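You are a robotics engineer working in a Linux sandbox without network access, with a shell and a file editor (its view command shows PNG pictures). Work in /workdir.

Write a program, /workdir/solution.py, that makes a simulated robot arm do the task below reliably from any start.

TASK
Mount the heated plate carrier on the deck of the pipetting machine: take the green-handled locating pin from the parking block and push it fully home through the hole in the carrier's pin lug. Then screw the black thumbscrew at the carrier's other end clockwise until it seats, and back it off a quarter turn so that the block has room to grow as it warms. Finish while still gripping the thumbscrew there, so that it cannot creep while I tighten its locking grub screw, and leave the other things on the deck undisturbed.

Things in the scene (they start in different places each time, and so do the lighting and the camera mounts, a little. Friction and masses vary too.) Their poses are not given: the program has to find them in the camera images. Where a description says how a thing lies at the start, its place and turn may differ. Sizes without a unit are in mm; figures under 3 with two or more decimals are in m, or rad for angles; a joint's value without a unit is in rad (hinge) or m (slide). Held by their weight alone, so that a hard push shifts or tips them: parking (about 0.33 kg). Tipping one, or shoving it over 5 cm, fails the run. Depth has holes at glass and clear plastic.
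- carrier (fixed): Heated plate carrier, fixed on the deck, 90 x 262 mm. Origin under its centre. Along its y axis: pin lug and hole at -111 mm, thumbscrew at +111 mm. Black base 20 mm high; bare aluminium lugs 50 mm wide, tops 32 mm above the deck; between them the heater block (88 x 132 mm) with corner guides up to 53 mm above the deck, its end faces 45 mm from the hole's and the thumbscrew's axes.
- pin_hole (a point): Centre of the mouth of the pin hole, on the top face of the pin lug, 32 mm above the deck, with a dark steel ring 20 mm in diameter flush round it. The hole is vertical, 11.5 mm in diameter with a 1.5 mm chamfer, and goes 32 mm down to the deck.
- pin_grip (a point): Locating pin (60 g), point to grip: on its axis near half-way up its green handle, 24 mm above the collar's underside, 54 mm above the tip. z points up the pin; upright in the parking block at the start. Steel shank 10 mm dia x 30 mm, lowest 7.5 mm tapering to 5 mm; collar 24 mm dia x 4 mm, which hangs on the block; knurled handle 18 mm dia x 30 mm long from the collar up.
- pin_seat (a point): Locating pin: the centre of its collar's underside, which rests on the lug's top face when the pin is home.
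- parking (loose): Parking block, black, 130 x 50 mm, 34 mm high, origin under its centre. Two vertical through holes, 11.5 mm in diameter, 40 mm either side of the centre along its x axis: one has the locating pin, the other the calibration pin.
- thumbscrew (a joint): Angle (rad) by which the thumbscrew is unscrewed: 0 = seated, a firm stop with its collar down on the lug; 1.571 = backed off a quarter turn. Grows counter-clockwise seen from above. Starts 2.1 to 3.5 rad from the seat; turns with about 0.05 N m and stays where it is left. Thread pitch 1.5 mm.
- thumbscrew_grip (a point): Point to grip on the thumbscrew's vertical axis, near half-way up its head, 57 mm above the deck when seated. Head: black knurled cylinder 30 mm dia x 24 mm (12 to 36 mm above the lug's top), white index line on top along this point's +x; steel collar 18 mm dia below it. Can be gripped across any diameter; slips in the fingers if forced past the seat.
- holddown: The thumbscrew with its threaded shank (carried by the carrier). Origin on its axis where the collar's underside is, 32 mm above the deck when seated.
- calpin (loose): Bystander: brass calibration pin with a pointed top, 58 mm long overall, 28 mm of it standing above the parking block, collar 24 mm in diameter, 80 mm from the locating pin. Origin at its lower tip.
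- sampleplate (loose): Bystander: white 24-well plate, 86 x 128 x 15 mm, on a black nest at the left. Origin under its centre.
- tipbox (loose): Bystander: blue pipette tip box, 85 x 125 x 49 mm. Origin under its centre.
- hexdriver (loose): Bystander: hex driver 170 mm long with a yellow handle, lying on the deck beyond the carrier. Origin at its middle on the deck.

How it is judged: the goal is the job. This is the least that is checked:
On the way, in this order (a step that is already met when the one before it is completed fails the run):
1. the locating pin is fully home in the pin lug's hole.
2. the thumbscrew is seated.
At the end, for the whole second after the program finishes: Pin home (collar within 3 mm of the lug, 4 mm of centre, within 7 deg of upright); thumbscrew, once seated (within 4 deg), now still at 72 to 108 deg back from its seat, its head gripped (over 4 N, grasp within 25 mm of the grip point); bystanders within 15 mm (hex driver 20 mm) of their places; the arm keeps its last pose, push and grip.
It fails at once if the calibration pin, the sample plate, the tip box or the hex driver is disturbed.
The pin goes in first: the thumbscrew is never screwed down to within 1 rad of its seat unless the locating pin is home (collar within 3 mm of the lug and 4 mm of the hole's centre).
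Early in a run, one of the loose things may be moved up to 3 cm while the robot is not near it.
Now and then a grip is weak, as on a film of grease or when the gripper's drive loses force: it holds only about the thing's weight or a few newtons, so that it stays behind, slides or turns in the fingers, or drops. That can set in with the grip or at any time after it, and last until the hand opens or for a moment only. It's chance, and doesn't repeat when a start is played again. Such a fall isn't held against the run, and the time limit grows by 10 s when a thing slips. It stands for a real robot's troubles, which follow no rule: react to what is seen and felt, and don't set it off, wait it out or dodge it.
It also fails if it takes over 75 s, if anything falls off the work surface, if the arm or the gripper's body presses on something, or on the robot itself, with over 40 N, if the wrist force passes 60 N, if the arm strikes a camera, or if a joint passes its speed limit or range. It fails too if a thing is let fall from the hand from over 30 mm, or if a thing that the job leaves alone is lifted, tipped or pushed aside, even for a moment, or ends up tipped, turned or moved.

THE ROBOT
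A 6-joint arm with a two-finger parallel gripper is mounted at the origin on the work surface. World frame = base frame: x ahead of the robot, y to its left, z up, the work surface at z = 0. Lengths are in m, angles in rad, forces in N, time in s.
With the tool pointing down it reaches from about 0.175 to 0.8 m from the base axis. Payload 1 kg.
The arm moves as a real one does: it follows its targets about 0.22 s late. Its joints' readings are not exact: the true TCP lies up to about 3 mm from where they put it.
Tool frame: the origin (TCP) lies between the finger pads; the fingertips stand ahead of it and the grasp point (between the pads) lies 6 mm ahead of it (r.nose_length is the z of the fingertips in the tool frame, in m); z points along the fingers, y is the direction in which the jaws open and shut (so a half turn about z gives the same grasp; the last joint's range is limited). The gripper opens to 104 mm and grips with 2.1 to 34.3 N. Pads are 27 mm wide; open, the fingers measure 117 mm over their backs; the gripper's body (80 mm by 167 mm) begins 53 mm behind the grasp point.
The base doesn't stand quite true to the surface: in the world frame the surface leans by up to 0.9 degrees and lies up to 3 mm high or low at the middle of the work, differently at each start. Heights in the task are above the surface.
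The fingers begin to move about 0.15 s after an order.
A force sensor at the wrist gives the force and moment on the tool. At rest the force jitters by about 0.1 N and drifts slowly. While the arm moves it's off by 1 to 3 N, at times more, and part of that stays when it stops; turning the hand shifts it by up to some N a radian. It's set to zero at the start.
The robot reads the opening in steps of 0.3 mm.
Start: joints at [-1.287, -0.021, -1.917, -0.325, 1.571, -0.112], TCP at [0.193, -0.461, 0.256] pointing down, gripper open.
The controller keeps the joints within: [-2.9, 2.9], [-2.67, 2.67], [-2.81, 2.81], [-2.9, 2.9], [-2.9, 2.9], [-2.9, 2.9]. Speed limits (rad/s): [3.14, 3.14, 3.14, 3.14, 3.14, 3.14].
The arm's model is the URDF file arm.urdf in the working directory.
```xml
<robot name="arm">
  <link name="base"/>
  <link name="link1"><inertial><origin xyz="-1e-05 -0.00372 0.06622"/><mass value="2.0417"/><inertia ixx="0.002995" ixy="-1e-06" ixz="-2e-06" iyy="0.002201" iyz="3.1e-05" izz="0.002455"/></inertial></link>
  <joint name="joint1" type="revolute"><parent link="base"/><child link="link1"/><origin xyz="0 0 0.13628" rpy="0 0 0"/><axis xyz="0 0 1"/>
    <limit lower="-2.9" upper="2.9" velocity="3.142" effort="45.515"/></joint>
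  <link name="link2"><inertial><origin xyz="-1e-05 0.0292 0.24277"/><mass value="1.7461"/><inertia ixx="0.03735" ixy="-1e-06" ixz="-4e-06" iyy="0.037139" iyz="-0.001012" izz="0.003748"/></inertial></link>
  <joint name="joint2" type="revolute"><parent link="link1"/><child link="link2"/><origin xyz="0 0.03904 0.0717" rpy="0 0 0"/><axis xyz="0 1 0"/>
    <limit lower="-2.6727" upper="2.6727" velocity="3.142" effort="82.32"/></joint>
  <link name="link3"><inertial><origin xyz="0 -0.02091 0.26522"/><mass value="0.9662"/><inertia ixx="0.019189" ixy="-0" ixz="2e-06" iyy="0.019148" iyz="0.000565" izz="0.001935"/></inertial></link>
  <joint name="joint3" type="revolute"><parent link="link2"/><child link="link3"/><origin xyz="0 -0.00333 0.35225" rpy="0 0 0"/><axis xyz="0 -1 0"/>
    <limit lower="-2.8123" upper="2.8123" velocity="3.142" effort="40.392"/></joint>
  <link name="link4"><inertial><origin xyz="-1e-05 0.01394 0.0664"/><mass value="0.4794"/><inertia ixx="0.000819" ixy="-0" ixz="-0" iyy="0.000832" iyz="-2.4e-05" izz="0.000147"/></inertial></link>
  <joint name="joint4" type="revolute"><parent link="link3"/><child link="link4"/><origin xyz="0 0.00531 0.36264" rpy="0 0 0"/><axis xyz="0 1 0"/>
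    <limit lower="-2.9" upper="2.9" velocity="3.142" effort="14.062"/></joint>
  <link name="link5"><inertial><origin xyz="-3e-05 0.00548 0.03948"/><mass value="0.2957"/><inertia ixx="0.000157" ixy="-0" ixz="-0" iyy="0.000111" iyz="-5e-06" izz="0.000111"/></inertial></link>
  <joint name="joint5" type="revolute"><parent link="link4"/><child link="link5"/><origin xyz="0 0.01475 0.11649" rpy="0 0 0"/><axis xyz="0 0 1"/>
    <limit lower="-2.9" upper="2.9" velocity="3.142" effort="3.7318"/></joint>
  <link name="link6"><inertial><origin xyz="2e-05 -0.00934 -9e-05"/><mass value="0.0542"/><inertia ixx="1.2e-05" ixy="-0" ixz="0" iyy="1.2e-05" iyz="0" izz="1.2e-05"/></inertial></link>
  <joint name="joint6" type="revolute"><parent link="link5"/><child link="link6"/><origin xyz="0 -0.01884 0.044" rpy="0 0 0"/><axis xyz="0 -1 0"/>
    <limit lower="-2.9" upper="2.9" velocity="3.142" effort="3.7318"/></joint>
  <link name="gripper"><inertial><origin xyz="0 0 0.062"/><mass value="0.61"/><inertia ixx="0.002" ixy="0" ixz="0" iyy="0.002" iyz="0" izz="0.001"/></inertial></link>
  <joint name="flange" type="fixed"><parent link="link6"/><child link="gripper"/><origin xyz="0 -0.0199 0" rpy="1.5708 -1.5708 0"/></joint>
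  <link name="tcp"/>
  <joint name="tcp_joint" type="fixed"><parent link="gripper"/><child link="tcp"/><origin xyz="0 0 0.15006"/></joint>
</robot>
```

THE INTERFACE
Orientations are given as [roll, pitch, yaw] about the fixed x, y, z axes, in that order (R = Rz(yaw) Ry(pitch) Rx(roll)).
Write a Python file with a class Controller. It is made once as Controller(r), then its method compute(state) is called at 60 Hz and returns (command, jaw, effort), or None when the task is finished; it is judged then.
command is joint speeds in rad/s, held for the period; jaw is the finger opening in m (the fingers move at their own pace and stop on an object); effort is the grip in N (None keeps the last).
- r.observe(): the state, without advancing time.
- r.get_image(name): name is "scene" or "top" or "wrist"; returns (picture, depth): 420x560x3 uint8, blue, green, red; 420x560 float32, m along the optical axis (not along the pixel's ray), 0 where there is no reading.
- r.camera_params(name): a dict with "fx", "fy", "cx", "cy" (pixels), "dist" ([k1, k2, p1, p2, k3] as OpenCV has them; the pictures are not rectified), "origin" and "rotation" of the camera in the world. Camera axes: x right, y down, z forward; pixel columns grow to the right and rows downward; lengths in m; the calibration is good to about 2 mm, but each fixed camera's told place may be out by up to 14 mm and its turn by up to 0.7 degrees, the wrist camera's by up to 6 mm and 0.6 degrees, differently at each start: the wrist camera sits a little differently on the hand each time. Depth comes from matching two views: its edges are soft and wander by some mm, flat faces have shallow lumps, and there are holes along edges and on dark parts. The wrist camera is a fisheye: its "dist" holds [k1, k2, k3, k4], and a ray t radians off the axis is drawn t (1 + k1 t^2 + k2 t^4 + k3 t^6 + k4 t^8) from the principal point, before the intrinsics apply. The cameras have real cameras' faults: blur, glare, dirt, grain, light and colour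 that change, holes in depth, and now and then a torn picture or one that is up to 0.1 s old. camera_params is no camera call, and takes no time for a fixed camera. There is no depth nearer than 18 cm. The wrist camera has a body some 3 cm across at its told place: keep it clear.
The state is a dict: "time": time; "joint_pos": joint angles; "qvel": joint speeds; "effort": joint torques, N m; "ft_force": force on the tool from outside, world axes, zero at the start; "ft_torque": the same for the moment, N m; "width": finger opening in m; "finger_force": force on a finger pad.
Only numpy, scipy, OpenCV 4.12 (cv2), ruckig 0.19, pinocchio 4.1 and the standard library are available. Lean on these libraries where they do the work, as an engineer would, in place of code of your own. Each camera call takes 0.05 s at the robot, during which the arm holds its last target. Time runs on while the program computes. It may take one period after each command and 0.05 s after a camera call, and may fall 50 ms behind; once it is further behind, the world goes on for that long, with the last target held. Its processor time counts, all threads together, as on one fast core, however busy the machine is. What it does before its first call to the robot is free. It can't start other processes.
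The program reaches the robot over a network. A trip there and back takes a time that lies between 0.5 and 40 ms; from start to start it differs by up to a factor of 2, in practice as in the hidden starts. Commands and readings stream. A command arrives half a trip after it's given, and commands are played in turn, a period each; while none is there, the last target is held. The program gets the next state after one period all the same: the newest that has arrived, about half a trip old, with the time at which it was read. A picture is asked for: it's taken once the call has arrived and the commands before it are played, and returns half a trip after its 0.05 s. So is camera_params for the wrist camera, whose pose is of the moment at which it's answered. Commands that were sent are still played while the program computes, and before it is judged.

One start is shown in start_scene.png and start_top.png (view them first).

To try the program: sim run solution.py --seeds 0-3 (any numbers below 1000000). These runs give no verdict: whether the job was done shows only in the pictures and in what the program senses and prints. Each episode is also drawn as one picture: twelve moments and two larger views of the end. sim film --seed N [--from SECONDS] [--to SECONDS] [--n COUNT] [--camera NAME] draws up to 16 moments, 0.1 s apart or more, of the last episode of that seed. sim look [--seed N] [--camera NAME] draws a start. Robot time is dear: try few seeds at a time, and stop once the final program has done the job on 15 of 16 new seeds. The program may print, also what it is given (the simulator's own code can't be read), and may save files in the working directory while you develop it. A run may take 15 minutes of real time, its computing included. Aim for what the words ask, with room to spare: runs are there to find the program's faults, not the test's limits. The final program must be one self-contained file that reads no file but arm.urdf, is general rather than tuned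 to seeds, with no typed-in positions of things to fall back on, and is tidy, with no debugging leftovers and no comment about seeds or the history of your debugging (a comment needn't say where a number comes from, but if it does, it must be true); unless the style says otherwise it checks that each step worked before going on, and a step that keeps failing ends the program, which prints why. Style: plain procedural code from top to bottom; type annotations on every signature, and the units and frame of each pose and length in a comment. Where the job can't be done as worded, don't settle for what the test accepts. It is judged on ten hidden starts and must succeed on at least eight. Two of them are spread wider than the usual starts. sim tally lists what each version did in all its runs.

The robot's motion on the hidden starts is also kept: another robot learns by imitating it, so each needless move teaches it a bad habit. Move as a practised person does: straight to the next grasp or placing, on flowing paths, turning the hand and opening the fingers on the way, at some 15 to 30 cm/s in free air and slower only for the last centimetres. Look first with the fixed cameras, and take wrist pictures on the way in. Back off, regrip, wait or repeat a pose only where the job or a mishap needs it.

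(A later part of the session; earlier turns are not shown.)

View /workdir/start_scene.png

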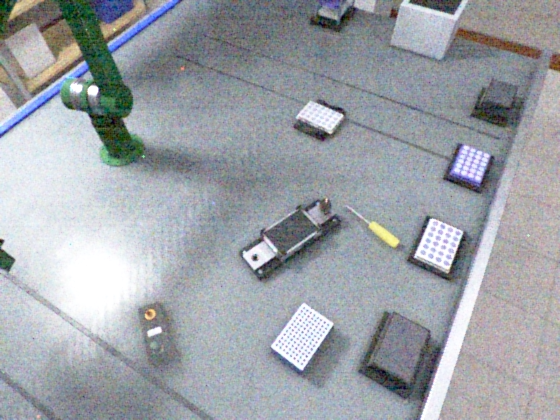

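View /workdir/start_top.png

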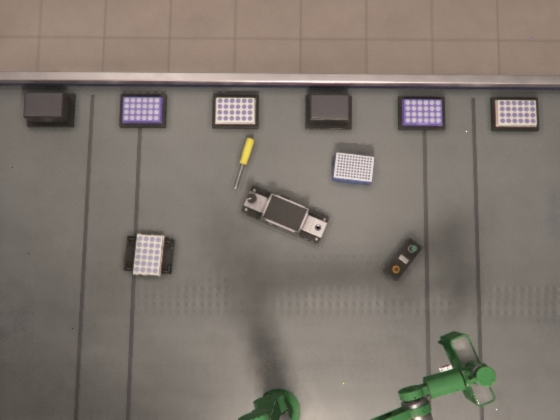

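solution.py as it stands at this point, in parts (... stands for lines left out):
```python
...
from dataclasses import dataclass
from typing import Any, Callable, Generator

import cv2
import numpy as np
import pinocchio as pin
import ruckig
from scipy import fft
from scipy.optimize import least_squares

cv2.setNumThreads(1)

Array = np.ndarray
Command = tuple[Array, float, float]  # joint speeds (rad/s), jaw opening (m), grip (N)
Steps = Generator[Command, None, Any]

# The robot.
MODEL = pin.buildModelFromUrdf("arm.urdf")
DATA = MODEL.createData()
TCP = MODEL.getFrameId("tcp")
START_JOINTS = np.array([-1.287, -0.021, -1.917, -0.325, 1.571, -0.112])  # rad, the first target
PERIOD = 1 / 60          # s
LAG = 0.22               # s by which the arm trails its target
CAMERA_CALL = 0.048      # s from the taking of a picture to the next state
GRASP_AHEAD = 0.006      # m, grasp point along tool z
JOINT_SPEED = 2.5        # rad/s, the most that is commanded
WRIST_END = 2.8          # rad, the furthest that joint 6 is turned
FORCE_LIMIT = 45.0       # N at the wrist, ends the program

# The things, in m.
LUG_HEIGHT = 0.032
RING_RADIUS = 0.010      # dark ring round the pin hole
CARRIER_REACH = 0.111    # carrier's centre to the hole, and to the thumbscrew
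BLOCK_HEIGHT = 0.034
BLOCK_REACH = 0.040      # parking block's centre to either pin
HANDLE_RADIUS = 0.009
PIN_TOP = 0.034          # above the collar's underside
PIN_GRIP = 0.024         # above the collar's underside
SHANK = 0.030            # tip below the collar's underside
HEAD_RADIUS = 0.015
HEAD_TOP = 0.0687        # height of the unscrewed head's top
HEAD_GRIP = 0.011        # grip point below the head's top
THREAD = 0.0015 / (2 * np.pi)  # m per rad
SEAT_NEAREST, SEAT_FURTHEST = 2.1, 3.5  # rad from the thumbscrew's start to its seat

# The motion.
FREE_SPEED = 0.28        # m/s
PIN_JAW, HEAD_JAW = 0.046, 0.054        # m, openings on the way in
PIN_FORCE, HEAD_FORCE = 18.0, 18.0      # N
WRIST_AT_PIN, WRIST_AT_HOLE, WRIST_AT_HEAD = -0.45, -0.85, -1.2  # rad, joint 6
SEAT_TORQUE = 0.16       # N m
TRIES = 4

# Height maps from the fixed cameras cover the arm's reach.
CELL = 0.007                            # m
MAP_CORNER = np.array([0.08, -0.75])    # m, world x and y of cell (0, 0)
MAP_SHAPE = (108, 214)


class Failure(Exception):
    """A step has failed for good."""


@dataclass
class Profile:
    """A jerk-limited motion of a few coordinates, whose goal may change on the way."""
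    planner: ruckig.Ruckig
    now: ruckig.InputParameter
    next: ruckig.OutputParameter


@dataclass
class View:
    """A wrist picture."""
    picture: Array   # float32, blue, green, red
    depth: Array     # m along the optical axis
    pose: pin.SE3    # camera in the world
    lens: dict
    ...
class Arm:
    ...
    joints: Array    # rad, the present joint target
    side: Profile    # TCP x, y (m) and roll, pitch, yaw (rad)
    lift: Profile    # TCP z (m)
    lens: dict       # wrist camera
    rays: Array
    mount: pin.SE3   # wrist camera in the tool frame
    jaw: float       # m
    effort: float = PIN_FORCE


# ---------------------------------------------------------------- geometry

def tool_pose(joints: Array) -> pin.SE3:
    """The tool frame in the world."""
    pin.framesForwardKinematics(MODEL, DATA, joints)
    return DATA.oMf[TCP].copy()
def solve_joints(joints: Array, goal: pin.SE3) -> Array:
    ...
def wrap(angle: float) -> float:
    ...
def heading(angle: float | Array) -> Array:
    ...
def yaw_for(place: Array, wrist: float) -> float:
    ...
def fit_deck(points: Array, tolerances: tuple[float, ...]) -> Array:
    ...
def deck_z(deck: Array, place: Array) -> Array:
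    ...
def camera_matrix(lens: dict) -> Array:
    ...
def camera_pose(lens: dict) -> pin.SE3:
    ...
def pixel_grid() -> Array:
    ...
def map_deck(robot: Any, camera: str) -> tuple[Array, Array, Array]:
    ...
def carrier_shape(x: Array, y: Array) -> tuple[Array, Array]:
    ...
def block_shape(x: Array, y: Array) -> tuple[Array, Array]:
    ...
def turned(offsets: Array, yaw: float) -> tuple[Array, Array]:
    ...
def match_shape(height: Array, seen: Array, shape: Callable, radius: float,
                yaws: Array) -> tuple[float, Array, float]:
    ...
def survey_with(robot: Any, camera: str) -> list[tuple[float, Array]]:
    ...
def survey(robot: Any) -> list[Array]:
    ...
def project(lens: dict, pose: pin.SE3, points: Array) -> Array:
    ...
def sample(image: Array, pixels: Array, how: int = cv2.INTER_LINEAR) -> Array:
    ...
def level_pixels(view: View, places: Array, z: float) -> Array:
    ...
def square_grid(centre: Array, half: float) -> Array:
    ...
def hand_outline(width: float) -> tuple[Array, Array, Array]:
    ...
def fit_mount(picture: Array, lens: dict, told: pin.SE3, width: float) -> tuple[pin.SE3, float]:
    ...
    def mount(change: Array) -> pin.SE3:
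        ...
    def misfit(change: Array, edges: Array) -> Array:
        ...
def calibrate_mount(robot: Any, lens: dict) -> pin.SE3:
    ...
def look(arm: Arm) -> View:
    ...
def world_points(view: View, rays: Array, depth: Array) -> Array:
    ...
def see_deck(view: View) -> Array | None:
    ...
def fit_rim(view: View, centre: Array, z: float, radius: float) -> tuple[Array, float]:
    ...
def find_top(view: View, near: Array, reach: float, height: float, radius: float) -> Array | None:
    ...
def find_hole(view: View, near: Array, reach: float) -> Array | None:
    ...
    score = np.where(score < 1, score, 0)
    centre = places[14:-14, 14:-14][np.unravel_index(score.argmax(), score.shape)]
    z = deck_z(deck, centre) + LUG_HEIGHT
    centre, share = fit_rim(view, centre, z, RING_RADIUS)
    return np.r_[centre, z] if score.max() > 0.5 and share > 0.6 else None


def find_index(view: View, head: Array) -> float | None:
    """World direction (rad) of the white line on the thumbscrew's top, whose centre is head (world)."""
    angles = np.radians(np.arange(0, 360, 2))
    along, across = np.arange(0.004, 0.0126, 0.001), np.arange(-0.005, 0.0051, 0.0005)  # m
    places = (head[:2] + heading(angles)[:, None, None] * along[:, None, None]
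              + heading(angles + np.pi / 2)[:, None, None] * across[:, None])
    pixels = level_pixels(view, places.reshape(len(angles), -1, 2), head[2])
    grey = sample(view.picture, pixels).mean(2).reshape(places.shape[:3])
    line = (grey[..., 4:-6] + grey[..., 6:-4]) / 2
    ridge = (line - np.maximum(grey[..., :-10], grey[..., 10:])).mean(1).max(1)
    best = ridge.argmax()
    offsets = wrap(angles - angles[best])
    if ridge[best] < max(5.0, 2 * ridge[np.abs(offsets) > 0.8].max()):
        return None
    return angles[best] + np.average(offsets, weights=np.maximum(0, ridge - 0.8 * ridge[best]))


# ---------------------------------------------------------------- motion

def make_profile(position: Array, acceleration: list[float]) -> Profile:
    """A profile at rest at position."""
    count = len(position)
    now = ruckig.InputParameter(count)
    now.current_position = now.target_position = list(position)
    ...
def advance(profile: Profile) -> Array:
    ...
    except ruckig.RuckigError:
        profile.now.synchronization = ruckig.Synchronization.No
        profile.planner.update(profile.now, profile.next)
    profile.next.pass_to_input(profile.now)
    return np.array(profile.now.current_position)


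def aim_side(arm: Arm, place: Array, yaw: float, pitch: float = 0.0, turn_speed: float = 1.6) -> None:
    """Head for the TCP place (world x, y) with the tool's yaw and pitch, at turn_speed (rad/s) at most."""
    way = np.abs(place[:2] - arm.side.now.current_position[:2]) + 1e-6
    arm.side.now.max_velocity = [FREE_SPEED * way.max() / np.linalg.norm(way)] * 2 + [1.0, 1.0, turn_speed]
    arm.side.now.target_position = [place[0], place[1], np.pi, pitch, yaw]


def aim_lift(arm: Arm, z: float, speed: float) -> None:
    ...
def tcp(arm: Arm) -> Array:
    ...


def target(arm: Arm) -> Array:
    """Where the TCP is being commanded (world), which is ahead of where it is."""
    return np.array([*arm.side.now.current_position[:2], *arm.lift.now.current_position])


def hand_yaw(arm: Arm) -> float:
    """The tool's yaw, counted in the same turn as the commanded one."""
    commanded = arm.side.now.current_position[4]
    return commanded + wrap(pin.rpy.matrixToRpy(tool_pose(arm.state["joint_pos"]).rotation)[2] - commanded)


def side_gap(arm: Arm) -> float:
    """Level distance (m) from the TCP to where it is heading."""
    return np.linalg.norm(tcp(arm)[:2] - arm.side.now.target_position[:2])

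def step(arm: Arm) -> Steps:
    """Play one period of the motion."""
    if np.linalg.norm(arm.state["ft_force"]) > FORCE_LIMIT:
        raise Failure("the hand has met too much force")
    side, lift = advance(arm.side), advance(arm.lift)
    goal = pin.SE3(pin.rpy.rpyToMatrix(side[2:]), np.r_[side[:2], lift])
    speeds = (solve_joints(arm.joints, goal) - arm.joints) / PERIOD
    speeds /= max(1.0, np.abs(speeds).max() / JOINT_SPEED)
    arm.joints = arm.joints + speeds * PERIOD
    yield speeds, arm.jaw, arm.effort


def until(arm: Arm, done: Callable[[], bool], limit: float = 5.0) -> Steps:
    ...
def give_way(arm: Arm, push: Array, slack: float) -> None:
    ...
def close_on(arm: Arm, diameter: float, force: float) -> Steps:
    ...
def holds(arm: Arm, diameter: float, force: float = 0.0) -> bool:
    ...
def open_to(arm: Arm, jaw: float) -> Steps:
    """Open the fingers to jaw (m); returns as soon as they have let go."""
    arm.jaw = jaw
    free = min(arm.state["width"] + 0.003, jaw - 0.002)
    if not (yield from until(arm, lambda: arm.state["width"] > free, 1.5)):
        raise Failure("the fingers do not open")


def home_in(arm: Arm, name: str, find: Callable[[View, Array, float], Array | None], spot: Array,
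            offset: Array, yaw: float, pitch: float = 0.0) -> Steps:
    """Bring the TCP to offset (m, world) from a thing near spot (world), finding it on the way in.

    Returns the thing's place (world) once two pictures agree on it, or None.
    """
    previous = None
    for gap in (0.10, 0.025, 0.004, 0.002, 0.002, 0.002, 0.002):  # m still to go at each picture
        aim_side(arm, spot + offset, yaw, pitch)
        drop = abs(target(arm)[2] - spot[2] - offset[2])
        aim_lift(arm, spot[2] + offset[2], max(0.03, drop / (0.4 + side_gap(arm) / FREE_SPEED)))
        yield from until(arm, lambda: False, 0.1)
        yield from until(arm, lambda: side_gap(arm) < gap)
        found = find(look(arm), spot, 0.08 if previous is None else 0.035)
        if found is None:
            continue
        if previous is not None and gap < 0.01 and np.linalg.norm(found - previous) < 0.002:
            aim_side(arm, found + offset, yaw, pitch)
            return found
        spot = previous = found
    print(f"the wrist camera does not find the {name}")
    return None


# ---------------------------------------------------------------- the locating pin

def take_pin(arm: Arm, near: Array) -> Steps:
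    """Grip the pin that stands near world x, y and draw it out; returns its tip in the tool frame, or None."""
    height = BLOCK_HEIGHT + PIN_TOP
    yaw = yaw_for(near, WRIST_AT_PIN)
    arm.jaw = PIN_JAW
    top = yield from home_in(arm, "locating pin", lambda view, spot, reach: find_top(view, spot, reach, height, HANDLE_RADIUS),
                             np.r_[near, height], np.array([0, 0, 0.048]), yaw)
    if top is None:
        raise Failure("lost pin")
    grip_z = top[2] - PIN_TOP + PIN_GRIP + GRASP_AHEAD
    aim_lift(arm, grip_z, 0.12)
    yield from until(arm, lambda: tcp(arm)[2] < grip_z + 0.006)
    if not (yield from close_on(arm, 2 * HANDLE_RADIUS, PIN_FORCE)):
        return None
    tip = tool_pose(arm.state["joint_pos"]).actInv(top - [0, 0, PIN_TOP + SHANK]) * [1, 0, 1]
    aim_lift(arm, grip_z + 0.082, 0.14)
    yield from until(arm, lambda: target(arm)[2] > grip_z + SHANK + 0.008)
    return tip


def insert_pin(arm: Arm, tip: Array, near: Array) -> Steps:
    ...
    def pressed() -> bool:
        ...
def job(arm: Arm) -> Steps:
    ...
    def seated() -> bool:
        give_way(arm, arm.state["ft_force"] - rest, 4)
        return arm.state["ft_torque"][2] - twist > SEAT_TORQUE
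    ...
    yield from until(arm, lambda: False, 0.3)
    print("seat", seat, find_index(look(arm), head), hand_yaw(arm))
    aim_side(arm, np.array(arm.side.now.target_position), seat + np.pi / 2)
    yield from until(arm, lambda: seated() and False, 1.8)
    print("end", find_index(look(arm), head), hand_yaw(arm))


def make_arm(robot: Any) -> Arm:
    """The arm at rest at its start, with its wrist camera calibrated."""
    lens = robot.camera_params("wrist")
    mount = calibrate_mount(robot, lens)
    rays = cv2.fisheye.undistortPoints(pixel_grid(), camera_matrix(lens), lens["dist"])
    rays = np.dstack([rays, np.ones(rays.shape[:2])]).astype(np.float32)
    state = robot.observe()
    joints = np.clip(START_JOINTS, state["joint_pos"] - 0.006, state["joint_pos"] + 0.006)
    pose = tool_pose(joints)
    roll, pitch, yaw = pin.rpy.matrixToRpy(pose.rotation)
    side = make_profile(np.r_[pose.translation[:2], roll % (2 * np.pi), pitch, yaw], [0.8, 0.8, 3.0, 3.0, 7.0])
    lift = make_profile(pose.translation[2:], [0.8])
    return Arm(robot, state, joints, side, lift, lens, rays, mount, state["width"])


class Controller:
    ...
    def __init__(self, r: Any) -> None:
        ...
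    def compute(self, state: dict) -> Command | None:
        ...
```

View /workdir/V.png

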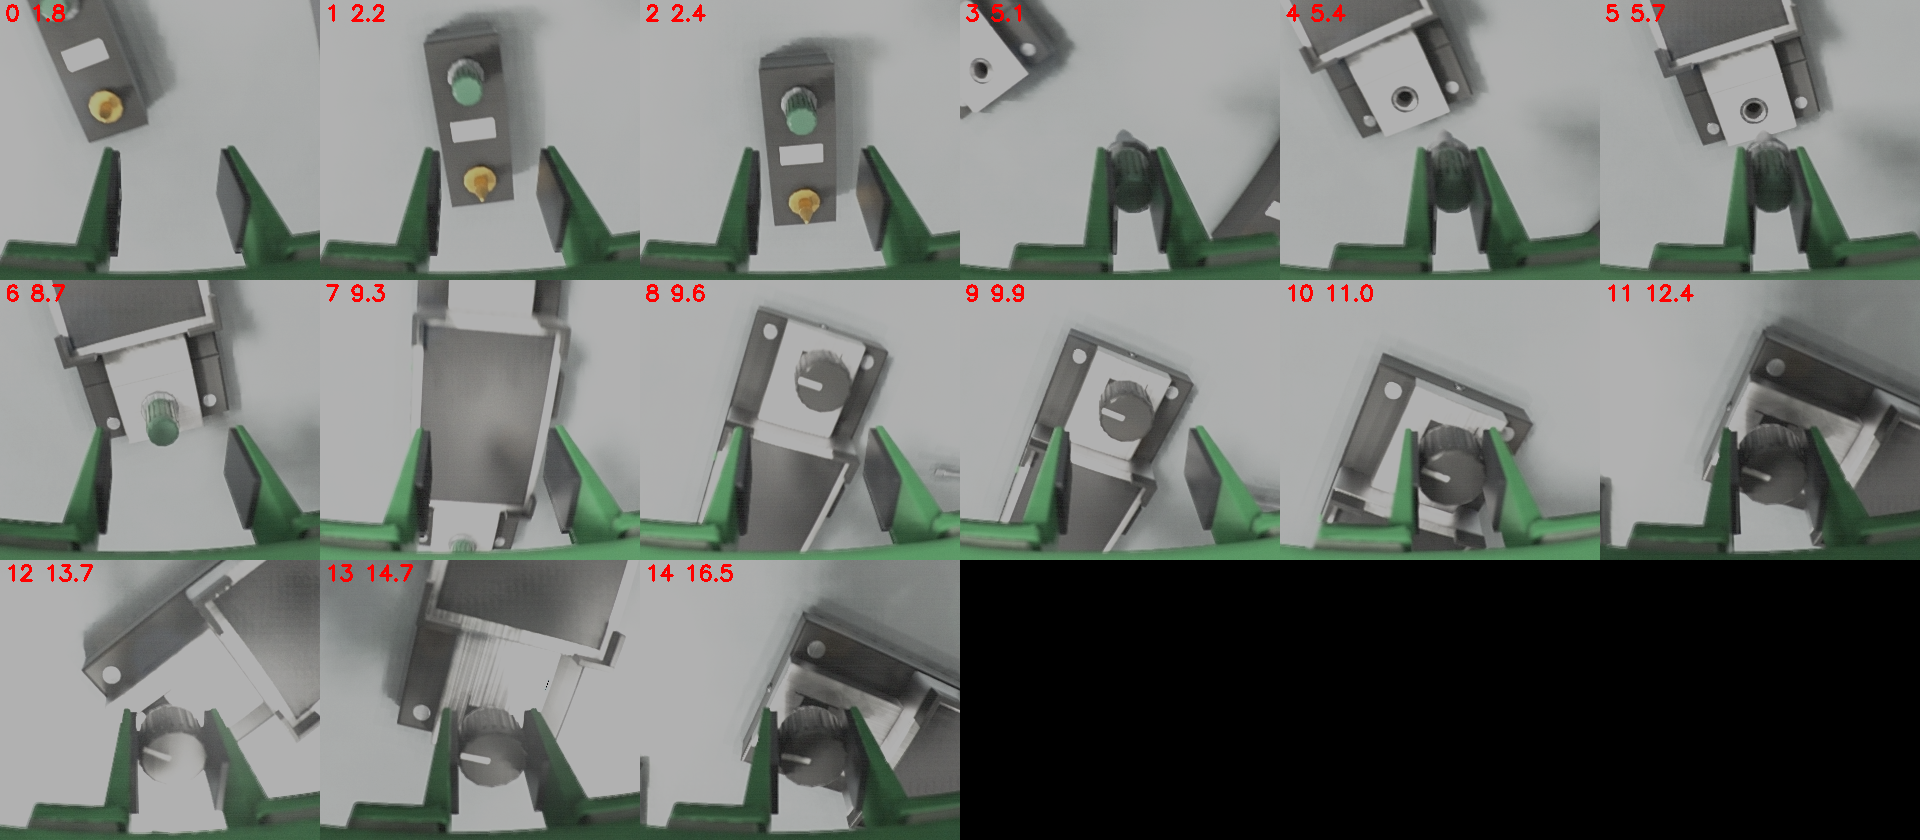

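```bash
cd /workdir; python - <<'E'
s=open('solution.py').read()
def rep(a,b):
    global s
    assert s.count(a)==1,a
    s=s.replace(a,b)
def between(a,b,new):
    global s
    i=s.index(a);j=s.index(b,i);s=s[:i]+new+s[j:]
rep('''@dataclass
class Profile:''','''class Dropped(Exception):
    """The pin has left the fingers."""


@dataclass
class Profile:''')
rep("    effort: float = PIN_FORCE\n","    effort: float = PIN_FORCE\n    carrying: bool = False\n")
rep("18.0, 18.0","18.0, 22.0");rep("SEAT_TORQUE = 0.16 ","SEAT_TORQUE = 0.18 ")
rep("LAG = 0.22               # s by which the arm trails its target\n","")
rep("TRIES = 4\n","TURN_SPEED, FEEL_SPEED = 1.8, 0.3       # rad/s, turning freely and feeling for the seat\nTRIES = 4\n")
between("    line = (grey[..., 4:-6]","# ---------------------------------------------------------------- motion",'''    ridges = (grey[..., 4:-6] + grey[..., 6:-4]) / 2 - np.maximum(grey[..., :-10], grey[..., 10:])
    strength = ridges.mean(1).max(1)
    best = strength.argmax()
    if strength[best] < max(5.0, 2 * strength[np.abs(wrap(angles - angles[best])) > 0.8].max()):
        return None
    # The slant of the line's middle gives its direction even when head is a little off.
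    bright = np.maximum(0, grey[best] - (grey[best].max(1) + np.median(grey[best], 1))[:, None] / 2) + 1e-6
    bright *= np.abs(across - across[5 + ridges[best].mean(0).argmax()]) < 0.003
    middles = bright @ across / bright.sum(1)
    return angles[best] + np.arctan(theilslopes(middles, along)[0])


''')
rep("from scipy.optimize import least_squares\n","from scipy.optimize import least_squares\nfrom scipy.stats import theilslopes\n")
between("def aim_side(","def tcp(",'''def aim(profile: Profile, position: list[float], speeds: list[float]) -> None:
    """Send the profile to rest at position. A speed limit is never set below the present speed."""
    now = profile.now
    now.control_interface = ruckig.ControlInterface.Position
    now.target_position, now.target_velocity = position, [0.0] * len(position)
    now.max_velocity = list(np.maximum(speeds, np.abs(now.current_velocity)))


def drive(profile: Profile, speed: float) -> None:
    """Keep the profile's last coordinate (z, or yaw) moving at speed, and the others at rest."""
    profile.now.control_interface = ruckig.ControlInterface.Velocity
    profile.now.target_velocity = [0.0] * (profile.now.degrees_of_freedom - 1) + [speed]


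def aim_side(arm: Arm, place: Array, yaw: float, pitch: float = 0.0) -> None:
    """Head for the TCP place (world x, y) with the tool's yaw and pitch."""
    way = np.abs(place[:2] - target(arm)[:2]) + 1e-6
    speed = FREE_SPEED * way.max() / np.linalg.norm(way)
    aim(arm.side, [place[0], place[1], np.pi, pitch, yaw], [speed, speed, 1.0, 1.0, TURN_SPEED])


def aim_lift(arm: Arm, z: float, speed: float) -> None:
    """Head for the TCP's world z at speed (m/s) at most."""
    aim(arm.lift, [z], [speed])


''')
rep('''def hand_yaw(arm: Arm) -> float:
    """The tool's yaw, counted in the same turn as the commanded one."""
    commanded = arm.side.now.current_position[4]
    return commanded + wrap(pin.rpy.matrixToRpy(tool_pose(arm.state["joint_pos"]).rotation)[2] - commanded)
''','''def target_yaw(arm: Arm) -> float:
    """The tool's commanded yaw."""
    return arm.side.now.current_position[4]


def hand_yaw(arm: Arm) -> float:
    """The tool's yaw, counted in the same turn as the commanded one."""
    yaw = pin.rpy.matrixToRpy(tool_pose(arm.state["joint_pos"]).rotation)[2]
    return target_yaw(arm) + wrap(yaw - target_yaw(arm))
''')
rep('''    side, lift = advance''','''    if arm.carrying and arm.state["width"] < 1.4 * HANDLE_RADIUS:
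        arm.carrying = False
        raise Dropped
    side, lift = advance''')
between("def home_in(","def make_arm(",'''def home_in(arm: Arm, find: Callable[[View, Array, float], Array | None], spot: Array, offset: Array,
            yaw: float, pitch: float = 0.0) -> Steps:
    """Swoop to offset (m, world) from a thing near spot (world), finding it in pictures on the way in.

    Returns the thing's place (world) once two pictures agree on it, or None.
    """
    previous = None
    # At each picture: the level distance (m) still to go, and how far above the offset (m) the hand is heading.
    for gap, above in ((0.08, 0.02), (0.025, 0.01), (0.005, 0.0), (0.003, 0.0),
                       (0.003, 0.01), (0.003, 0.03), (0.003, 0.03), (0.003, 0.015)):
        z = spot[2] + offset[2] + above
        drop = target(arm)[2] - z
        aim_side(arm, spot + offset, yaw, pitch)
        aim_lift(arm, z, max(0.04, drop / (0.2 + side_gap(arm) / FREE_SPEED)) if drop > 0 else 0.15)
        yield from until(arm, lambda: False, 0.1)
        yield from until(arm, lambda: side_gap(arm) < gap and tcp(arm)[2] > z - 0.01)
        found = find(look(arm), spot, 0.08 if previous is None else 0.035)
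        if found is None:
            continue
        if previous is not None and gap < 0.01 and np.linalg.norm(found - previous) < 0.002:
            aim_side(arm, found + offset, yaw, pitch)
            return found
        spot = previous = found
    return None


def lower_onto(arm: Arm, z: float) -> Steps:
    """Lower the open hand until its grasp point is about to reach the world z; returns whether it got there freely."""
    rest = arm.state["ft_force"]
    yield from until(arm, lambda: side_gap(arm) < 0.006)
    aim_lift(arm, z + GRASP_AHEAD, 0.12)
    yield from until(arm, lambda: tcp(arm)[2] < z + GRASP_AHEAD + 0.006 or arm.state["ft_force"][2] > rest[2] + 8)
    return tcp(arm)[2] < z + GRASP_AHEAD + 0.006


# ---------------------------------------------------------------- the locating pin

def find_parked(view: View, near: Array, reach: float) -> Array | None:
    """World centre of the top of the pin, standing in the parking block."""
    return find_top(view, near, reach, BLOCK_HEIGHT + PIN_TOP, HANDLE_RADIUS)


def find_home(view: View, near: Array, reach: float) -> Array | None:
    """World centre of the top of the pin, standing home in the lug."""
    return find_top(view, near, reach, LUG_HEIGHT + PIN_TOP, HANDLE_RADIUS)


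def take_pin(arm: Arm, near: Array) -> Steps:
    raise NotImplementedError


def draw_pin(arm: Arm, top: Array) -> Steps:
    """Grip the parked pin, whose top (world) is under the hand, and draw it out.

    Returns its tip in the tool frame (m).
    """
    if not (yield from lower_onto(arm, top[2] - PIN_TOP + PIN_GRIP)):
        raise Dropped
    if not (yield from close_on(arm, 2 * HANDLE_RADIUS, PIN_FORCE)):
        raise Dropped
    arm.carrying = True
    tip = tool_pose(arm.state["joint_pos"]).actInv(top - [0, 0, PIN_TOP + SHANK])
    tip[1] = 0.0  # the fingers have centred it
    start = target(arm)[2]
    aim_lift(arm, start + 0.08, 0.14)
    yield from until(arm, lambda: target(arm)[2] > start + SHANK + 0.008)
    return tip


def press_down(arm: Arm, home_z: float) -> Steps:
    """Lower the held pin, giving way sideways, until it stops; returns how far (m) the TCP is above home_z."""
    rest = arm.state["ft_force"]

    def stopped() -> bool:
        push = arm.state["ft_force"] - rest
        give_way(arm, push, 2.5)
        return push[2] > 5.0

    for speed, above in ((0.10, SHANK + 0.012), (0.04, 0.004), (0.012, -0.005)):  # m/s, down to m above home
        drive(arm.lift, -speed)
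        yield from until(arm, lambda: stopped() or target(arm)[2] < home_z + above)
    aim_lift(arm, tcp(arm)[2], 0.05)
    return tcp(arm)[2] - home_z


def insert_pin(arm: Arm, mouth: Array, offset: Array, yaw: float, pitch: float = 0.0) -> Steps:
    """Push the held pin home into the hole at mouth (world). offset (m, world) leads from its tip to the TCP."""
    for nudge in (0.0, 0.005, -0.005, 0.010, -0.010):  # m, the way in which the pin can swing in the fingers
        aim_side(arm, mouth[:2] + offset[:2] + nudge * heading(yaw), yaw, pitch)
        yield from until(arm, lambda: side_gap(arm) < 0.003, 1.5)
        if (yield from press_down(arm, mouth[2] + offset[2] - SHANK)) < 0.8 * SHANK:
            return
        print("The pin has missed the hole.")
        clear = tcp(arm)[2] + 0.012
        aim_lift(arm, clear, 0.08)
        yield from until(arm, lambda: tcp(arm)[2] > clear - 0.005)
    raise Failure("the pin does not go into the hole")


def mount_pin(arm: Arm, near_pin: Array, near_hole: Array, near_head: Array) -> Steps:
    """Move the pin from the parking block into the lug, and set off for the thumbscrew.

    The places are rough world x, y. Returns the centre of the pin's top (world) once it is seen home.
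    """
    top = np.r_[near_pin, BLOCK_HEIGHT + PIN_TOP]
    for _ in range(TRIES):
        try:
            arm.jaw = PIN_JAW
            top = yield from home_in(arm, find_parked, top, HOVER, yaw_for(top, WRIST_AT_PIN))
            if top is None:
                raise Failure("the locating pin is not seen in the parking block")
            tip = yield from draw_pin(arm, top)

            yaw = yaw_for(near_hole, WRIST_AT_HOLE)
            offset = -pin.rpy.rpyToMatrix(np.pi, 0.0, yaw) @ tip
            spot = np.r_[near_hole, top[2] - PIN_TOP]
            mouth = yield from home_in(arm, find_hole, spot, offset + [0, 0, 0.03], yaw)
            if mouth is None:
                raise Failure("the pin hole is not seen")
            yield from insert_pin(arm, mouth, offset, yaw)

            arm.carrying = False
            yield from open_to(arm, HEAD_JAW)
            aim_lift(arm, mouth[2] + 0.10, 0.15)
            yield from until(arm, lambda: target(arm)[2] > mouth[2] + PIN_TOP + 0.035)
            aim_side(arm, near_head + mouth[:2] - near_hole, yaw_for(near_head, WRIST_AT_HEAD))
            yield from until(arm, lambda: tcp(arm)[2] > mouth[2] + 0.08)
            home = find_home(look(arm), mouth, 0.01)
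            if home is None:
                home = yield from home_in(arm, find_home, mouth + [0, 0, PIN_TOP], HOVER, yaw)
            if home is not None:
                return home
        except Dropped:
            print("The pin has slipped.")
            arm.jaw = PIN_JAW
            aim_side(arm, target(arm), target_yaw(arm))
            aim_lift(arm, top[2] + 0.07, 0.15)
            yield from until(arm, lambda: tcp(arm)[2] > top[2] + 0.04)
    raise Failure("the pin could not be mounted")


# ---------------------------------------------------------------- the thumbscrew

def find_head(view: View, near: Array, reach: float) -> Array | None:
    """World centre of the top of the thumbscrew's head."""
    return find_top(view, near, reach, HEAD_TOP, HEAD_RADIUS)


def read_index(arm: Arm, head: Array) -> tuple[float, float] | None:
    """The index line's direction in the world and relative to the hand (rad), or None if it is not seen."""
    for _ in range(2):
        view = look(arm)
        line = find_index(view, head)
        if line is not None:
            return line, line - pin.rpy.matrixToRpy((view.pose * arm.mount.inverse()).rotation)[2]
    return None


def grip_head(arm: Arm) -> Steps:
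    """Close the fingers on the thumbscrew's head, which lies between them."""
    for _ in range(TRIES):
        if (yield from close_on(arm, 2 * HEAD_RADIUS, HEAD_FORCE)):
            return
        yield from open_to(arm, HEAD_JAW)
    raise Failure("the thumbscrew cannot be gripped")


def regrip_head(arm: Arm, head: Array, wrist: float) -> Steps:
    """Let go of the head (world), turn joint 6 to about wrist (rad) and grip afresh."""
    print("Gripping the thumbscrew afresh.")
    aim_side(arm, target(arm), target_yaw(arm))
    yield from open_to(arm, 2 * HEAD_RADIUS + 0.014)
    yaw = target_yaw(arm) + arm.joints[5] - wrist
    aim_side(arm, head, yaw)
    yield from until(arm, lambda: abs(hand_yaw(arm) - yaw) < 0.05)
    yield from grip_head(arm)


def turn_to_seat(arm: Arm, head: Array, seat_line: float, least: float, rest: dict) -> Steps:
    """Turn the gripped thumbscrew clockwise; returns True when its seat is felt, False if the grip gives out.

    The turn is brisk until the index line nears the world direction seat_line, or for least (rad)
    if the line is not seen. rest is the state before the head was touched.
    """
    def seated() -> bool:
        give_way(arm, arm.state["ft_force"] - rest["ft_force"], 4.0)
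        return arm.state["ft_torque"][2] - rest["ft_torque"][2] > SEAT_TORQUE

    def turn(speed: float, yaw: float) -> Steps:
        drive(arm.side, -speed)
        yield from until(arm, lambda: seated() or target_yaw(arm) < yaw or arm.joints[5] > WRIST_END - 0.2 * speed)

    first = read_index(arm, head)
    to_go = least if first is None else min((first[0] - seat_line + 1.0) % (2 * np.pi) - 1.0, SEAT_FURTHEST)
    expected = hand_yaw(arm) - max(to_go, 0.0)
    if to_go > 0.9:
        yield from turn(TURN_SPEED, expected + 0.48)
    while not seated():
        yield from turn(FEEL_SPEED, min(expected, target_yaw(arm)) - 0.3)
        if seated():
            break
        now = read_index(arm, head)
        if (first and now and abs(wrap(now[1] - first[1])) > 0.12) or arm.joints[5] > WRIST_END - 0.1:
            return False
    return True


def back_off(arm: Arm, head: Array, seat_line: float, rest: dict) -> Steps:
    """Turn the seated thumbscrew back a quarter turn and stay there, gripping it.

    seat_line is the index line's world direction at the seat, for use if it is not seen there.
    """
    yaw = hand_yaw(arm) + np.pi / 2
    aim_side(arm, target(arm), yaw)
    seat_line = (read_index(arm, head) or [seat_line])[0]

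    def arrived() -> bool:
        give_way(arm, arm.state["ft_force"] - rest["ft_force"], 4.0)
        return abs(hand_yaw(arm) - yaw) < 0.025 and abs(arm.state["qvel"][5]) < 0.08

    for _ in range(TRIES):
        aim_side(arm, target(arm), yaw)
        yield from until(arm, arrived, 3.0)
        now = read_index(arm, head)
        if now is None:
            print("The index line is not seen: the quarter turn is measured by the wrist alone.")
        short = 0.0 if now is None else wrap(seat_line + np.pi / 2 - now[0])
        if abs(short) < 0.15 and holds(arm, 2 * HEAD_RADIUS, 0.5 * HEAD_FORCE):
            print(f"Done: pin home, thumbscrew held {90 - np.degrees(short):.0f} deg back from its seat.")
            return
        yield from regrip_head(arm, head, np.clip(arm.joints[5], short - WRIST_END, short + WRIST_END))
        yaw = hand_yaw(arm) + short
    raise Failure("the thumbscrew keeps slipping as it is backed off")


def set_thumbscrew(arm: Arm, near: Array, pin_top: Array) -> Steps:
    """Seat the thumbscrew near the world x, y and back it off. pin_top (world) is on the mounted pin."""
    arm.jaw = HEAD_JAW
    spot = np.r_[near, pin_top[2] - PIN_TOP - LUG_HEIGHT + HEAD_TOP]
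    head = yield from home_in(arm, find_head, spot, HOVER, yaw_for(near, WRIST_AT_HEAD))
    if head is None or abs(np.linalg.norm(head - pin_top) - 2 * CARRIER_REACH) > 0.012:
        raise Failure("the thumbscrew is not seen at its end of the carrier")
    if not (yield from lower_onto(arm, head[2] - HEAD_GRIP)):
        raise Failure("the fingers are blocked above the thumbscrew")
    rest = arm.state
    yield from grip_head(arm)

    # The index line comes to the seat pointing along the carrier's x axis.
    seat_line = np.arctan2(head[1] - pin_top[1], head[0] - pin_top[0]) - np.pi / 2
    for attempt in range(TRIES):
        if (yield from turn_to_seat(arm, head, seat_line, 0.0 if attempt else SEAT_NEAREST, rest)):
            yield from back_off(arm, head, seat_line, rest)
            return
        now = read_index(arm, head)
        to_go = SEAT_FURTHEST if now is None else (now[0] - seat_line + 1.0) % (2 * np.pi) - 1.0
        yield from regrip_head(arm, head, min(arm.joints[5], max(WRIST_AT_HEAD, WRIST_END - 0.6 - to_go)))
    raise Failure("the thumbscrew's seat is not felt")


# ---------------------------------------------------------------- the job

def job(arm: Arm) -> Steps:
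    """The whole task."""
    near_hole, near_head, near_pin = survey(arm.robot)
    pin_top = yield from mount_pin(arm, near_pin, near_hole, near_head)
    yield from set_thumbscrew(arm, near_head + pin_top[:2] - near_hole, pin_top)


''')
rep('''def take_pin(arm: Arm, near: Array) -> Steps:
    raise NotImplementedError


''','')
rep("PIN_JAW, HEAD_JAW =","HOVER = np.array([0.0, 0.0, 0.046])     # m, TCP over a thing's top: near the least that leaves it in depth range\nPIN_JAW, HEAD_JAW =")
open('solution.py','w').write(s)
E
cat >> devtail.py <<'E'
_bo=back_off
def back_off(arm,head,seat_line,rest):
    print('  carrier x %.3f'%seat_line,'ecc',np.round((tcp(arm)-head)[:2]*1000,1));yield from _bo(arm,head,seat_line,rest)
    l=[e[3] for e in _L['ev'] if e[0]=='find_index'][-1]
    if l is not None:print('  END angle from carrier x: %.1f'%np.degrees(wrap(l-seat_line)),'ff',arm.state['finger_force'])
_pd=press_down
def press_down(arm,z):
    r=yield from _pd(arm,z);print('  press left %.1f'%(r*1000));return r
E
cat solution.py devtail.py > dev.py; sim run dev.py --seeds 2-7
```

```text
seed 2: ran (15.85 s, 0.05 s of it while the program computed)
  peaks (forces smoothed over 0.04 s; joint_speed as a share of its limit): {'wrist_N': 16.84, 'joint_speed': 0.57}
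  printed:
     0.00 fit_mount v-1 (array([ 0.0901, -0.0121, -0.1304]), np.float64(0.9285714285714286))
     0.00 survey v-1 [array([ 0.5337, -0.1186]), array([0.6133, 0.0886]), array([ 0.5849, -0.2249])]
     1.97 find_top v0 [ 0.5891 -0.2304  0.0643]
     2.24 find_top v1 [ 0.5846 -0.233   0.0651]
     2.41 find_top v2 [ 0.5842 -0.233   0.0652]
     4.54 find_hole v3 [ 0.5281 -0.1282  0.0304]
     4.78 find_hole v4 [ 0.528  -0.1286  0.0301]
     5.22 find_hole v5 [ 0.528  -0.1288  0.03  ]
      press left -0.1
     7.76 find_top v6 [ 0.5288 -0.1279  0.0644]
     8.47 find_top v7 [0.6091 0.0811 0.0689]
     8.74 find_top v8 [0.609  0.0785 0.0691]
     8.91 find_top v9 [0.609  0.0786 0.0692]
     10.01 find_index v10 2.930180619535049
      carrier x -0.371 ecc [-0.1 -1. ]
     12.75 find_index v11 5.908156509084582
     14.48 find_index v12 1.213957557100548
    Done: pin home, thumbscrew held 91 deg back from its seat.
      END angle from carrier x: 90.8 ff 22.01151430606842
    saved 584_224 t 14.5
seed 3: ran (16.04 s, 0.11 s of it while the program computed)
  peaks (forces smoothed over 0.04 s; joint_speed as a share of its limit): {'wrist_N': 15.29, 'joint_speed': 0.57}
  printed:
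     0.00 fit_mount v-1 (array([ 0.0857, -0.0117, -0.1267]), np.float64(0.9285714285714286))
     0.00 survey v-1 [array([ 0.5641, -0.0274]), array([0.5409, 0.1934]), array([ 0.4379, -0.2564])]
     1.51 find_top v0 [ 0.44   -0.2487  0.0626]
     1.79 find_top v1 [ 0.439  -0.2504  0.0628]
     1.97 find_top v2 [ 0.4391 -0.2509  0.063 ]
     4.55 find_hole v3 [ 0.5581 -0.0251  0.0293]
     4.82 find_hole v4 [ 0.5577 -0.0278  0.0297]
     4.98 find_hole v5 [ 0.5575 -0.0282  0.0298]
      press left -0.0
     7.52 find_top v6 [ 0.5592 -0.0264  0.0642]
     8.23 find_top v7 [0.5386 0.2046 0.0665]
     8.55 find_top v8 [0.5423 0.1938 0.0671]
     8.70 find_top v9 [0.5423 0.1938 0.0674]
     10.07 find_index v10 3.470923806273312
      carrier x 0.076 ecc [ 0.6 -0.2]
     12.93 find_index v11 0.11011609920973868
     14.68 find_index v12 1.6823780139047215
    Done: pin home, thumbscrew held 90 deg back from its seat.
      END angle from carrier x: 92.0 ff 22.00294554233551
    saved 437_256 t 14.6917
seed 4: ran (15.85 s, 0.1 s of it while the program computed)
  peaks (forces smoothed over 0.04 s; joint_speed as a share of its limit): {'wrist_N': 25.8, 'joint_speed': 0.57}
  printed:
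     0.00 fit_mount v-1 (array([ 0.0926, -0.0116, -0.1274]), np.float64(0.8333333333333334))
     0.00 survey v-1 [array([ 0.6037, -0.1291]), array([0.6833, 0.0781]), array([ 0.4641, -0.3896])]
     1.40 find_top v0 [ 0.4697 -0.3877  0.0676]
     1.68 find_top v1 [ 0.4691 -0.389   0.0704]
     1.89 find_top v2 [ 0.4698 -0.3887  0.0716]
     4.61 find_hole v3 [ 0.6007 -0.1384  0.0305]
     4.78 find_hole v4 [ 0.6011 -0.1415  0.0328]
     4.92 find_hole v5 [ 0.6013 -0.1425  0.034 ]
      press left -0.2
     7.88 find_top v6 [ 0.6057 -0.14    0.0684]
     8.59 find_top v7 [0.6886 0.0673 0.0643]
     8.86 find_top v8 [0.6892 0.064  0.0684]
     9.07 find_top v9 [0.6896 0.0639 0.0698]
     10.14 find_index v10 2.5132443804698044
      carrier x -0.390 ecc [1.1 8.8]
     12.74 find_index v11 5.880384399311804
     14.47 find_index v12 1.1737123745736473
    Done: pin home, thumbscrew held 90 deg back from its seat.
      END angle from carrier x: 89.6 ff 21.997585594654083
    saved 464_389 t 14.4917
seed 5: ran (15.16 s, 0.12 s of it while the program computed)
  peaks (forces smoothed over 0.04 s; joint_speed as a share of its limit): {'wrist_N': 25.37, 'joint_speed': 0.57}
  printed:
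     0.00 fit_mount v-1 (array([ 0.0904, -0.0123, -0.1251]), np.float64(0.8333333333333334))
     0.00 survey v-1 [array([ 0.6233, -0.0961]), array([0.6637, 0.1221]), array([ 0.4101, -0.3013])]
     1.36 find_top v0 [ 0.411  -0.2924  0.06  ]
     1.65 find_top v1 [ 0.4099 -0.2974  0.0623]
     1.80 find_top v2 [ 0.4106 -0.2982  0.0627]
     4.50 find_hole v3 [ 0.6159 -0.0992  0.0252]
     4.70 find_hole v4 [ 0.6154 -0.1021  0.0284]
     4.85 find_hole v5 [ 0.6153 -0.1029  0.0299]
      press left 1.8
     7.22 find_top v6 [ 0.6198 -0.1004  0.0641]
     7.95 find_top v7 [0.6628 0.1177 0.064 ]
     8.22 find_top v8 [0.6638 0.1152 0.068 ]
     8.42 find_top v9 [0.6643 0.1149 0.0694]
     9.48 find_index v10 2.478236026661595
      carrier x -0.204 ecc [-0.1  8.5]
     12.07 find_index v11 6.062161351426055
     13.79 find_index v12 1.3812696124004291
    Done: pin home, thumbscrew held 92 deg back from its seat.
      END angle from carrier x: 90.8 ff 22.02030837535858
    saved 410_301 t 13.8083
seed 6: ran (15.98 s, 0.06 s of it while the program computed)
  peaks (forces smoothed over 0.04 s; joint_speed as a share of its limit): {'wrist_N': 20.45, 'joint_speed': 0.57}
  printed:
     0.00 fit_mount v-1 (array([ 0.0844, -0.0132, -0.1266]), np.float64(0.9166666666666666))
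     0.00 survey v-1 [array([ 0.468, -0.02 ]), array([0.497, 0.2  ]), array([ 0.6776, -0.2282])]
     2.27 find_top v0 [ 0.6777 -0.2289  0.0701]
     2.51 find_top v1 [ 0.6761 -0.2285  0.0699]
     2.69 find_top v2 [ 0.675  -0.2285  0.0699]
     5.39 find_hole v3 [ 0.4728 -0.0241  0.0365]
     5.60 find_hole v4 [ 0.4725 -0.0241  0.0362]
     5.75 find_hole v5 [ 0.4725 -0.0242  0.036 ]
      press left 0.1
     8.25 find_top v6 [ 0.474  -0.0236  0.0704]
     8.97 find_top v7 [0.4984 0.1989 0.0734]
     9.23 find_top v8 [0.4984 0.1969 0.0733]
     9.40 find_top v9 [0.4984 0.1967 0.0732]
     10.50 find_index v10 3.2926054526299824
      carrier x -0.110 ecc [ 1.5 -2.4]
     12.32 find_index v11 0.7676515374986667
     14.62 find_index v12 2.32159162352716
    Done: pin home, thumbscrew held 89 deg back from its seat.
      END angle from carrier x: 139.3 ff 21.99990302324295
    saved 677_228 t 14.6333
seed 7: ran (16.01 s, 0.05 s of it while the program computed)
  peaks (forces smoothed over 0.04 s; joint_speed as a share of its limit): {'wrist_N': 12.2, 'joint_speed': 0.57}
  printed:
     0.00 fit_mount v-1 (array([ 0.0867, -0.0098, -0.127 ]), np.float64(0.8928571428571429))
     0.00 survey v-1 [array([ 0.6211, -0.0144]), array([0.6729, 0.2014]), array([ 0.5265, -0.3685])]
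     1.58 find_top v0 [ 0.5283 -0.3747  0.0636]
     1.85 find_top v1 [ 0.5275 -0.3756  0.064 ]
     2.08 find_top v2 [ 0.5265 -0.3761  0.0651]
     5.11 find_hole v3 [ 0.6182 -0.0184  0.0329]
     5.34 find_hole v4 [ 0.6179 -0.0211  0.0337]
     5.51 find_hole v5 [ 0.6179 -0.0218  0.034 ]
      press left -0.1
     8.28 find_top v6 [ 0.6191 -0.0209  0.0684]
     9.01 find_top v7 [0.6735 0.197  0.0724]
     9.28 find_top v8 [0.6742 0.1942 0.0735]
     9.47 find_top v9 [0.6744 0.194  0.0739]
     10.56 find_index v10 2.102844479160126
      carrier x -0.252 ecc [-0.   0.9]
     12.89 find_index v11 6.04190721250506
     14.64 find_index v12 1.348583518206647
    Done: pin home, thumbscrew held 91 deg back from its seat.
      END angle from carrier x: 91.7 ff 21.98531001806259
    saved 526_368 t 14.6583
seed 2 drawn, picture: /workdir/pics/film_17_2.png
seed 3 drawn, picture: /workdir/pics/film_17_3.png
seed 4 drawn, picture: /workdir/pics/film_17_4.png
seed 5 drawn, picture: /workdir/pics/film_17_5.png
seed 6 drawn, picture: /workdir/pics/film_17_6.png
seed 7 drawn, picture: /workdir/pics/film_17_7.png
6 run
```

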